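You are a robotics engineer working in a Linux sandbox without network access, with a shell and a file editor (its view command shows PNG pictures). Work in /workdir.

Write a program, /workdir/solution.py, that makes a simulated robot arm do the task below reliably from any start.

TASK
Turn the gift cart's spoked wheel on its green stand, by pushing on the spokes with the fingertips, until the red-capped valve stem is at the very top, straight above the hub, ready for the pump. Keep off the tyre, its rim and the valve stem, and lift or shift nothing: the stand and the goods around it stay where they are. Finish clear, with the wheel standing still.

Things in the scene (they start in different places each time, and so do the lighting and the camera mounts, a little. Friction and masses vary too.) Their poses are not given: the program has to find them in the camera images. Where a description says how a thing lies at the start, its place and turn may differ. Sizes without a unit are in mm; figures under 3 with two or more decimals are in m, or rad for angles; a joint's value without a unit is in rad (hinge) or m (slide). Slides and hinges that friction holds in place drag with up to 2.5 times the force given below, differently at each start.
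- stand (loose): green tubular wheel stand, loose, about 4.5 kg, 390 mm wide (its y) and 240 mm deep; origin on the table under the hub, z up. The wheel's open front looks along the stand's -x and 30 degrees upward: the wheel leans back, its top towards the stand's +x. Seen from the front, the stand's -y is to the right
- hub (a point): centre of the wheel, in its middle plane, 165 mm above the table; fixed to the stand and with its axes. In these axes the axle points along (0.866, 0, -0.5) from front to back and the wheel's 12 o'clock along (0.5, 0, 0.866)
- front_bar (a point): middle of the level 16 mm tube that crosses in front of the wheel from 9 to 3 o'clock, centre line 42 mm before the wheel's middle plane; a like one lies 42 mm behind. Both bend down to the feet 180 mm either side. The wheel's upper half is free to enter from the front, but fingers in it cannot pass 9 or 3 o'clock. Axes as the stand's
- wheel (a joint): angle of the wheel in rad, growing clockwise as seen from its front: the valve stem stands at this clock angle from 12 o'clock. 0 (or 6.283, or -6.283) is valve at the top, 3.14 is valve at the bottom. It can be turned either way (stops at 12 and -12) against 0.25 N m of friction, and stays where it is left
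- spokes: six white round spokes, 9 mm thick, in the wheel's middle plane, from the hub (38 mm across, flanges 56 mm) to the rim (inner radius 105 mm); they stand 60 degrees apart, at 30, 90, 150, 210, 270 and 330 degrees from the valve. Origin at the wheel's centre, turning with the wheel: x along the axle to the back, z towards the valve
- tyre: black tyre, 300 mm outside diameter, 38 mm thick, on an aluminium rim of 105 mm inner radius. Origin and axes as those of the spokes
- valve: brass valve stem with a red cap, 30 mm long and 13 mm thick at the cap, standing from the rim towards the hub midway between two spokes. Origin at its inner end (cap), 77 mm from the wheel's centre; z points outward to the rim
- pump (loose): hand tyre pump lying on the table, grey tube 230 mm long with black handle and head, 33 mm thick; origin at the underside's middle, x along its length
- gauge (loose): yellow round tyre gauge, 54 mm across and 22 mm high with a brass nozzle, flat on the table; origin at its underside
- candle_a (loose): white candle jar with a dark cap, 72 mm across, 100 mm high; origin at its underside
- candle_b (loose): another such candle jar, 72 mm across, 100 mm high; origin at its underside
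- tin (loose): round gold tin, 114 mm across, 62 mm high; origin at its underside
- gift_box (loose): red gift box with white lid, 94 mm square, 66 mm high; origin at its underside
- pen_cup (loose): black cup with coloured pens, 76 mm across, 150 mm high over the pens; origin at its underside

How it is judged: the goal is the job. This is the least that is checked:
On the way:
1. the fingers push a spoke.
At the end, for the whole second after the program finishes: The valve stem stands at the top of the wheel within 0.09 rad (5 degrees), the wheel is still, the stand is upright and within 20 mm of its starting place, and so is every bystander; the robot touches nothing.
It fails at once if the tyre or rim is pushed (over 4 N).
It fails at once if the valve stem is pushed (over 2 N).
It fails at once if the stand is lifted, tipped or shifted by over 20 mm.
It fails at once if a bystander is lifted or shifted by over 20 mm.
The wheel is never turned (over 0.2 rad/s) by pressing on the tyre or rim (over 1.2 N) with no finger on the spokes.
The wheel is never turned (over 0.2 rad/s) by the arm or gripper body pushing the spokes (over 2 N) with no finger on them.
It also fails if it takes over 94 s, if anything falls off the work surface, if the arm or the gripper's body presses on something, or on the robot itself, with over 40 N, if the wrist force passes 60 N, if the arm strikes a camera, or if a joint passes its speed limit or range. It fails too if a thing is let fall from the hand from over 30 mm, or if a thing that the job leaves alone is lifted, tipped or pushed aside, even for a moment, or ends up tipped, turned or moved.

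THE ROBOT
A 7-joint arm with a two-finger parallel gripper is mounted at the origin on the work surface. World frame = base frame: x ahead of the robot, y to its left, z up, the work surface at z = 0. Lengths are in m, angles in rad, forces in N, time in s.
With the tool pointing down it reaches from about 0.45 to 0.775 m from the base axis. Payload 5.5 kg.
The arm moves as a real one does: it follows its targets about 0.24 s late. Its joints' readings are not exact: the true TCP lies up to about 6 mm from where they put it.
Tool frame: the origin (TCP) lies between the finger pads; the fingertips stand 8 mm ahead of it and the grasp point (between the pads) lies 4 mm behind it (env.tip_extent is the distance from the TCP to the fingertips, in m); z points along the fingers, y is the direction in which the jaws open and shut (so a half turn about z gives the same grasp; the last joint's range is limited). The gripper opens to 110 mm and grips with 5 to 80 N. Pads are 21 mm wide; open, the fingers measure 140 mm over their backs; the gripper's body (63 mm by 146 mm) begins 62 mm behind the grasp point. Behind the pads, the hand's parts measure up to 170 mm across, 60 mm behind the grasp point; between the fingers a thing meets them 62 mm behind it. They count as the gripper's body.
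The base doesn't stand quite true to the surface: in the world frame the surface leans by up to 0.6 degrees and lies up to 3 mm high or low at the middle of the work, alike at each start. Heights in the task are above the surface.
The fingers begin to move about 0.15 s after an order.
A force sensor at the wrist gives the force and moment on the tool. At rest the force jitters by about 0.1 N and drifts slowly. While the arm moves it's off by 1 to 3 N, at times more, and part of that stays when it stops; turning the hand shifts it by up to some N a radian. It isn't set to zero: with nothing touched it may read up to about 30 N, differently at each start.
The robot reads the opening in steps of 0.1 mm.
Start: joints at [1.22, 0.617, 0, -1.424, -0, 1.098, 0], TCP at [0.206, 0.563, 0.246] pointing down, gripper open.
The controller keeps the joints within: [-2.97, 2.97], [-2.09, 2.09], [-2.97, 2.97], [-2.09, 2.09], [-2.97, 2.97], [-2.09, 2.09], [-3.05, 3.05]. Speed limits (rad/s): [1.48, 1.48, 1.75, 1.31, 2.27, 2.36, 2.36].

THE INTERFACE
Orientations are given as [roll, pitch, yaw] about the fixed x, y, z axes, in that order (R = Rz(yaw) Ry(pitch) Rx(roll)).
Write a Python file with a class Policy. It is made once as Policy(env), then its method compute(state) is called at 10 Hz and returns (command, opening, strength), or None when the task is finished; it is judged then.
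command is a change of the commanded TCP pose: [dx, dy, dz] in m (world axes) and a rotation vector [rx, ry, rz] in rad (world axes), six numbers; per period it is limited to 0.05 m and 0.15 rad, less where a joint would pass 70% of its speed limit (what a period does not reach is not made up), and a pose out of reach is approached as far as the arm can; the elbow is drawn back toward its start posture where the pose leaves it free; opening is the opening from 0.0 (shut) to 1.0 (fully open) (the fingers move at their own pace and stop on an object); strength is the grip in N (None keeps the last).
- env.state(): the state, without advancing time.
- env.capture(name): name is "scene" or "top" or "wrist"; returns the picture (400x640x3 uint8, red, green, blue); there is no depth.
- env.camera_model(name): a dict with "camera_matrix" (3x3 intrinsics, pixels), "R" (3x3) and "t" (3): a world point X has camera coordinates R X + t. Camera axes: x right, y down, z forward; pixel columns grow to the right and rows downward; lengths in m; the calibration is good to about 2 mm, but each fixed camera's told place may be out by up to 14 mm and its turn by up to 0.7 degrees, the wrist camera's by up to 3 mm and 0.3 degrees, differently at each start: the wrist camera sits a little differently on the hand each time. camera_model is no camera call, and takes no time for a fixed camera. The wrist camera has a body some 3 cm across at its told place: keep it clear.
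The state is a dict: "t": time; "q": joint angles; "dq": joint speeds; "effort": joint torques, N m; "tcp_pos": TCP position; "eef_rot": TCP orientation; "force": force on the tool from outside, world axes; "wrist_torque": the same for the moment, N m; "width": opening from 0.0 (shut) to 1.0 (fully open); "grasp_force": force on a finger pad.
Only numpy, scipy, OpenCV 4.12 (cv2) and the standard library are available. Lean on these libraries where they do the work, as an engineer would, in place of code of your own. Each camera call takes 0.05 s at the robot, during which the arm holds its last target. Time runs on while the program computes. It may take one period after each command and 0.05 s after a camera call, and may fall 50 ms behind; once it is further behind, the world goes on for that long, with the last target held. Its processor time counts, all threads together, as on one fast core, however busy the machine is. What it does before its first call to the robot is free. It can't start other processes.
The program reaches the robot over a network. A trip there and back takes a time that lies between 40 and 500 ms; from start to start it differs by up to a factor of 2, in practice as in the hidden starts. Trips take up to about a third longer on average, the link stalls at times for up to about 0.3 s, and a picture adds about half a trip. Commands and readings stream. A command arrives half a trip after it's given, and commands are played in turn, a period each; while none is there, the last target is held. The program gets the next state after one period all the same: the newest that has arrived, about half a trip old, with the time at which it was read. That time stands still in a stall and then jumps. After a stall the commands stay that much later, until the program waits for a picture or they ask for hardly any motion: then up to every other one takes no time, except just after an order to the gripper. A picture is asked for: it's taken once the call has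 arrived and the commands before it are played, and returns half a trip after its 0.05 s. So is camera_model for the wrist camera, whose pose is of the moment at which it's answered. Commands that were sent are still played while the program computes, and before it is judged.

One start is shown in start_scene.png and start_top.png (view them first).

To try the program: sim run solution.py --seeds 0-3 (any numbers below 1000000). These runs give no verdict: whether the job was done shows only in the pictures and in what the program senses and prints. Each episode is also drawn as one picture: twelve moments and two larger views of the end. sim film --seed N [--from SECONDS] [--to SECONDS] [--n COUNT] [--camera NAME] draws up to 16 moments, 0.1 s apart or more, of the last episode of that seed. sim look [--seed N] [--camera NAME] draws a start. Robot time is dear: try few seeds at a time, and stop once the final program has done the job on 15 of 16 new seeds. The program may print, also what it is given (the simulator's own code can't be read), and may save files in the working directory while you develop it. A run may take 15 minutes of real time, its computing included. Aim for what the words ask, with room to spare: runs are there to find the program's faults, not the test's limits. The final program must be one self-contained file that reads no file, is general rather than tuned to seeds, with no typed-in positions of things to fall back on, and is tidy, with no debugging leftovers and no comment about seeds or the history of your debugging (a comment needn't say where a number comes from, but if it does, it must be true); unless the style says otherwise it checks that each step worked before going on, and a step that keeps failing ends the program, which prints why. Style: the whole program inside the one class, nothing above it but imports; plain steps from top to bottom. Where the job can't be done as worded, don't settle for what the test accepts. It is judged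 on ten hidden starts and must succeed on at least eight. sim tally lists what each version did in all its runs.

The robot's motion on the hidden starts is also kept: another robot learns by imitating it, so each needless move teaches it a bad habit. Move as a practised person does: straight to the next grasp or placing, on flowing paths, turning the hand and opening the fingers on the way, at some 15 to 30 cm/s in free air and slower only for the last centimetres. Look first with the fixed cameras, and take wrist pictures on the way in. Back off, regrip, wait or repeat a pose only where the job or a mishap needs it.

View /workdir/start_scene.png

View /workdir/start_top.png

```bash
cd /workdir; ls -la; sim --help; sim run --help; sim look --help; sim film --help; nproc; python3 -c "import cv2,scipy,numpy;print(cv2.__version__,scipy.__version__,numpy.__version__)"
```

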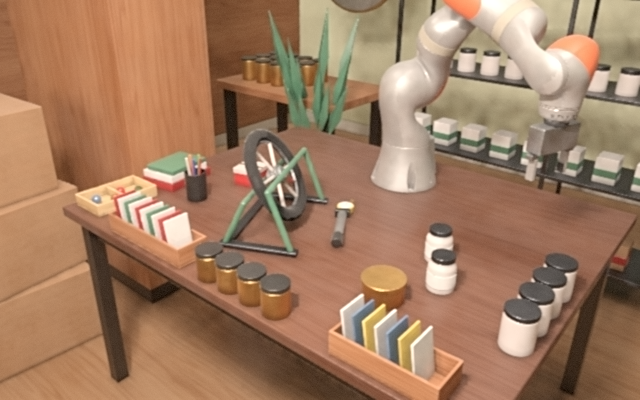

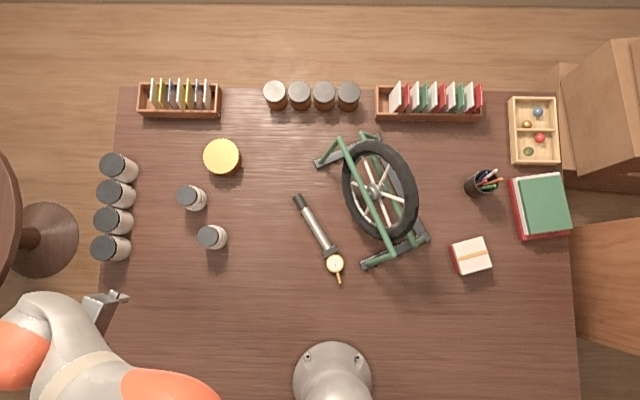

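```text
total 704
drwxr-xr-x  3 agent agent   4096 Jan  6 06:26 .
drwxr-xr-x 23 root  root    4096 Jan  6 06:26 ..
drwxr-xr-x  2 agent agent   4096 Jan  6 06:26 pics
-rw-r--r--  1 agent agent 360708 Jan  1  1970 start_scene.png
-rw-r--r--  1 agent agent 342112 Jan  1  1970 start_top.png
usage: sim [-h] {run,look,film,tally} ...

positional arguments:
  {run,look,film,tally}

options:
  -h, --help            show this help message and exit
usage: sim run [-h] [--seeds SEEDS] [--film] program

positional arguments:
  program

options:
  -h, --help     show this help message and exit
  --seeds SEEDS
  --film
usage: sim look [-h] [--seed SEED] [--camera CAMERA]

options:
  -h, --help       show this help message and exit
  --seed SEED
  --camera CAMERA
usage: sim film [-h] [--seed SEED] [--from START] [--to STOP] [--n N]
                [--camera CAMERA]

options:
  -h, --help       show this help message and exit
  --seed SEED
  --from START
  --to STOP
  --n N
  --camera CAMERA
4
4.12.0 1.16.1 2.3.5
```

```bash
cd /workdir; for s in 0 1 2 3 4 5; do sim look --seed $s --camera top; sim look --seed $s --camera scene; done; sim look --seed 0 --camera wrist; ls pics; sim tally
```

```text
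picture: /workdir/pics/look_1.png
picture: /workdir/pics/look_2.png
picture: /workdir/pics/look_3.png
picture: /workdir/pics/look_4.png
picture: /workdir/pics/look_5.png
picture: /workdir/pics/look_6.png
picture: /workdir/pics/look_7.png
picture: /workdir/pics/look_8.png
picture: /workdir/pics/look_9.png
picture: /workdir/pics/look_10.png
picture: /workdir/pics/look_11.png
picture: /workdir/pics/look_12.png
picture: /workdir/pics/look_13.png
look_1.png
look_10.png
look_11.png
look_12.png
look_13.png
look_2.png
look_3.png
look_4.png
look_5.png
look_6.png
look_7.png
look_8.png
look_9.png
no runs yet
```

```bash
cd /workdir; python3 -c "
import cv2,numpy as np
I=[cv2.imread(f'pics/look_{i}.png') for i in range(1,14)]
print([i.shape for i in I])
cv2.imwrite('m_top.png',np.vstack([np.hstack(I[k:k+4:2]) for k in (0,4,8)]))
cv2.imwrite('m_scene.png',np.vstack([np.hstack(I[k+1:k+5:2]) for k in (0,4,8)]))
"
```

View /workdir/m_top.png

View /workdir/m_scene.png

View /workdir/pics/look_13.png

```text
[(400, 640, 3), (400, 640, 3), (400, 640, 3), (400, 640, 3), (400, 640, 3), (400, 640, 3), (400, 640, 3), (400, 640, 3), (400, 640, 3), (400, 640, 3), (400, 640, 3), (400, 640, 3), (400, 640, 3)]
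```

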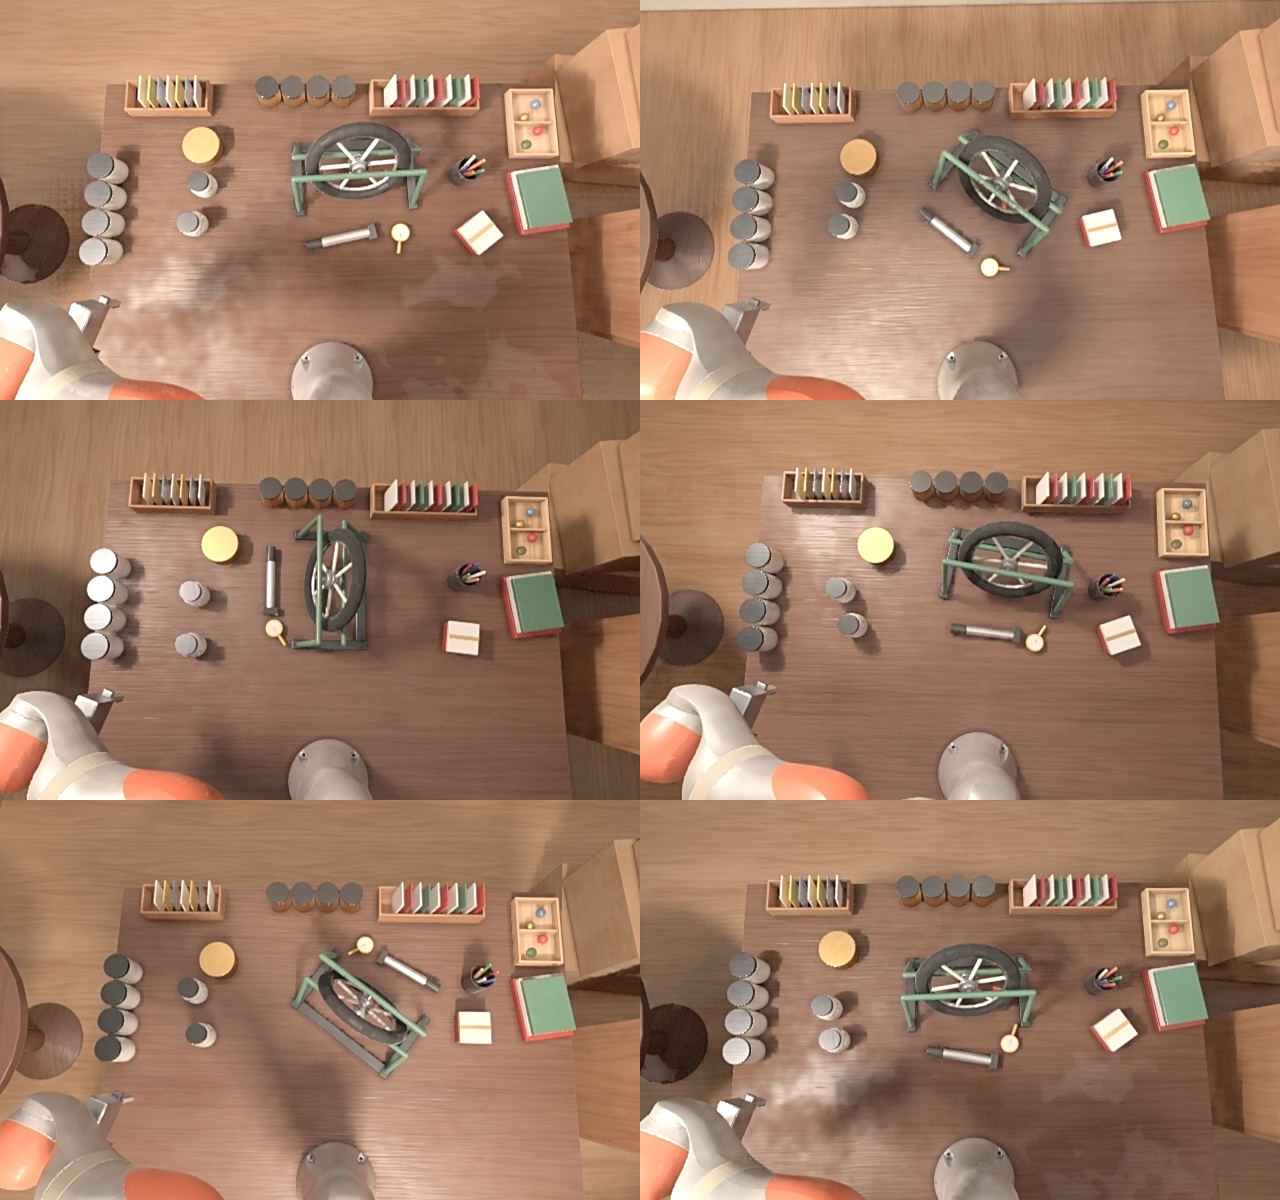

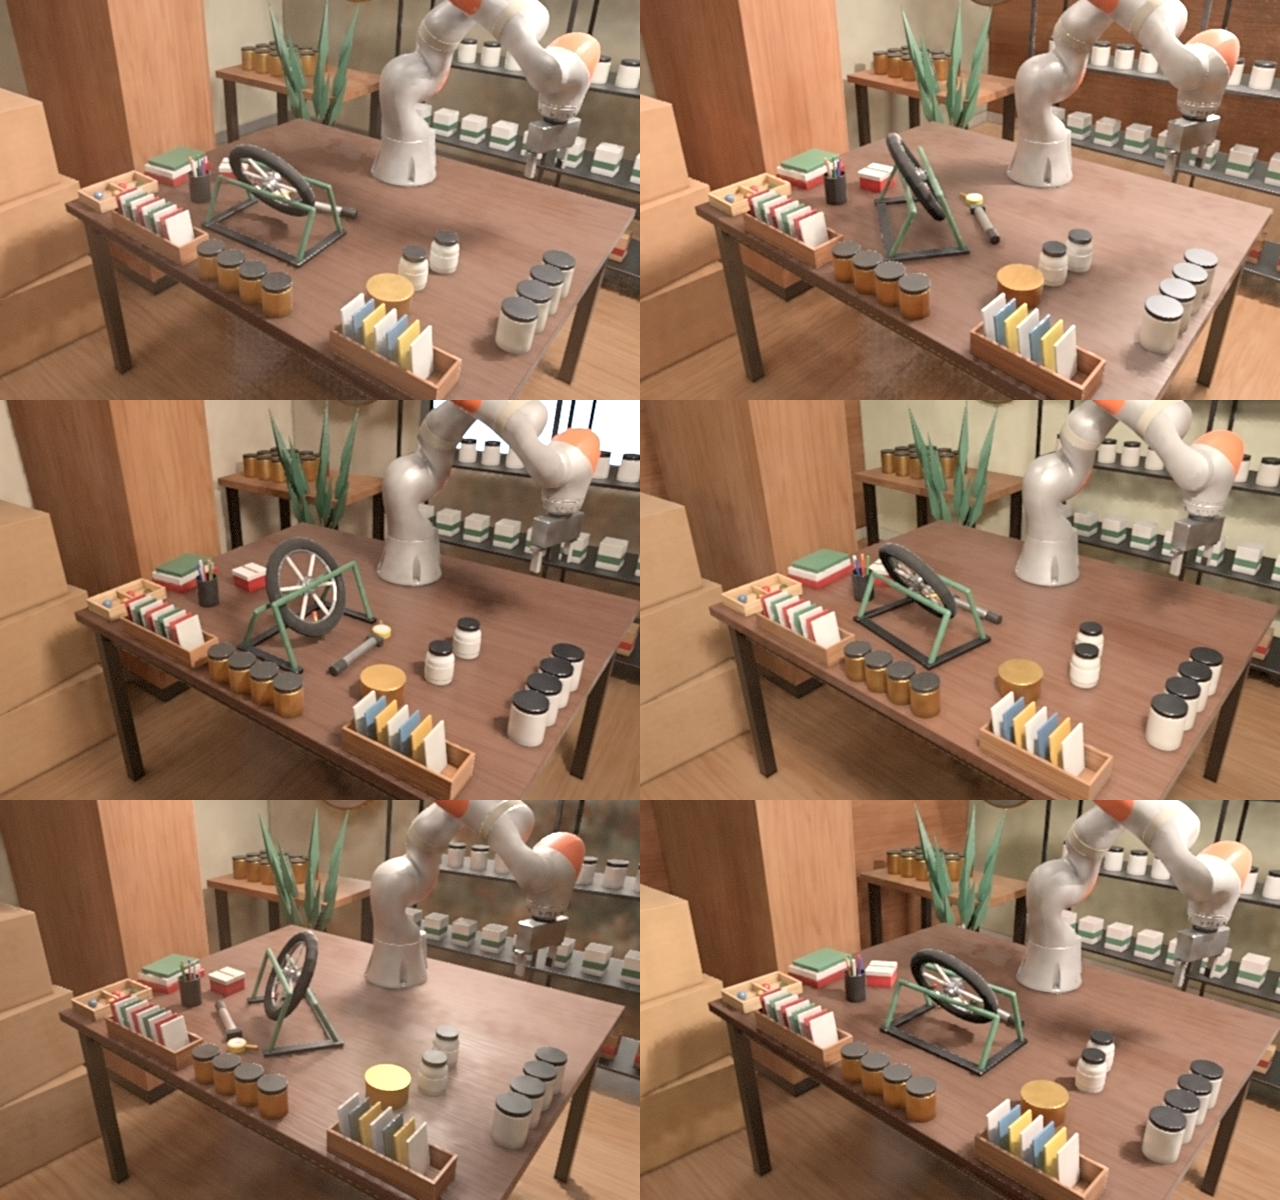

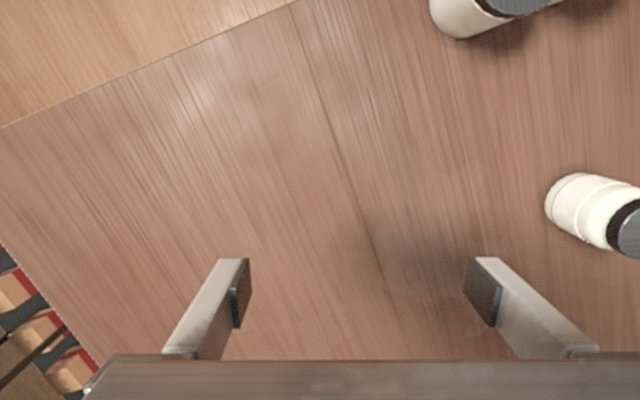

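```bash
cd /workdir; for s in $(seq 6 35); do sim look --seed $s --camera top >/dev/null; done; python3 -c "
import cv2,numpy as np
I=[cv2.imread(f'pics/look_{i}.png')[60:340,220:520] for i in range(14,44)]
for k,i in enumerate(I): cv2.putText(i,str(k+6),(5,270),0,0.7,(255,255,255),2)
cv2.imwrite('m_top.png',np.vstack([np.hstack(I[k:k+6]) for k in range(0,30,6)]))
"
cat > probe.py <<'E'
import numpy as np, pickle, time
class Policy:
    def __init__(s, env):
        s.env=env
        print([a for a in dir(env) if not a.startswith('_')], env.tip_extent)
        d={}
        for n in ('scene','top','wrist'):
            d[n]=(env.capture(n),env.camera_model(n)); print(n,d[n][1], env.state()['t'])
        d['state']=env.state(); print(d['state'])
        pickle.dump(d,open('probe_%d.pkl'%int(d['top'][0].sum()),'wb'))
    def compute(s,st): return None
E
sim run probe.py --seeds 0
```

View /workdir/m_top.png

```text
seed 0: ran (1.73 s)
  peaks (forces smoothed over 0.04 s; joint_speed as a share of its limit): {'wrist_N': 0.04, 'joint_speed': 0.0}
  printed:
    ['PlanningError', 'camera_model', 'capture', 'state', 'tip_extent'] 0.008
    scene {'camera_matrix': array([[542.81993945,   0.        , 319.05013076],
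           [  0.        , 542.81993945, 196.40128295],
           [  0.        ,   0.        ,   1.        ]]), 'R': array([[-0.63403411,  0.77309329,  0.01809761],
           [ 0.33371374,  0.29464911, -0.89544237],
           [-0.69759293, -0.56170158, -0.44480944]]), 't': array([ 0.3037017 , -0.0773433 ,  2.06375749])} 0.1
    top {'camera_matrix': array([[396.83085183,   0.        , 325.58031856],
           [  0.        , 396.83085183, 196.86498525],
           [  0.        ,   0.        ,   1.        ]]), 'R': array([[-1.30057339e-02, -9.99912998e-01, -2.20156126e-03],
           [-9.89171333e-01,  1.31878524e-02, -1.46171664e-01],
           [ 1.46187981e-01,  2.76651520e-04, -9.89256791e-01]]), 't': array([0.02435631, 0.56519372, 1.18809771])} 0.225
    wrist {'camera_matrix': array([[304.77633869,   0.        , 320.14721423],
           [  0.        , 304.77633869, 203.88170167],
           [  0.        ,   0.        ,   1.        ]]), 'R': array([[ 9.39256193e-01, -3.43216650e-01, -3.67871707e-04],
           [-3.24852722e-01, -8.89345841e-01,  3.21768061e-01],
           [-1.10763321e-01, -3.02103139e-01, -9.46818451e-01]]), 't': array([0.01791235, 0.52662133, 0.57533302])} 0.4083
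    {'t': 0.4083, 'q': array([ 1.21999800e+00,  6.17301401e-01, -6.94000600e-08, -1.42439895e+00,
            7.73945821e-07,  1.09829755e+00, -1.15368431e-06]), 'dq': array([-0.0023093 ,  0.000457  , -0.00066683, -0.00172111,  0.003104  ,
            0.00061391, -0.00285752]), 'effort': array([-1.54877762e-01, -6.03340395e+01, -5.55901155e-01,  2.45332951e+01,
           -6.35781106e-01,  3.47248601e-02, -9.55034662e-03]), 'tcp_pos': array([0.2061933 , 0.56347257, 0.24550977]), 'eef_rot': array([ 3.14159201e+00,  1.59475247e-03, -1.92159391e+00]), 'force': array([  5.09737168,  10.17367552, -17.10223739]), 'wrist_torque': array([ 0.45447679, -0.04030834,  0.10303597]), 'grasp_force': 0.0, 'width': 1.0005339366515835}
1 run
```

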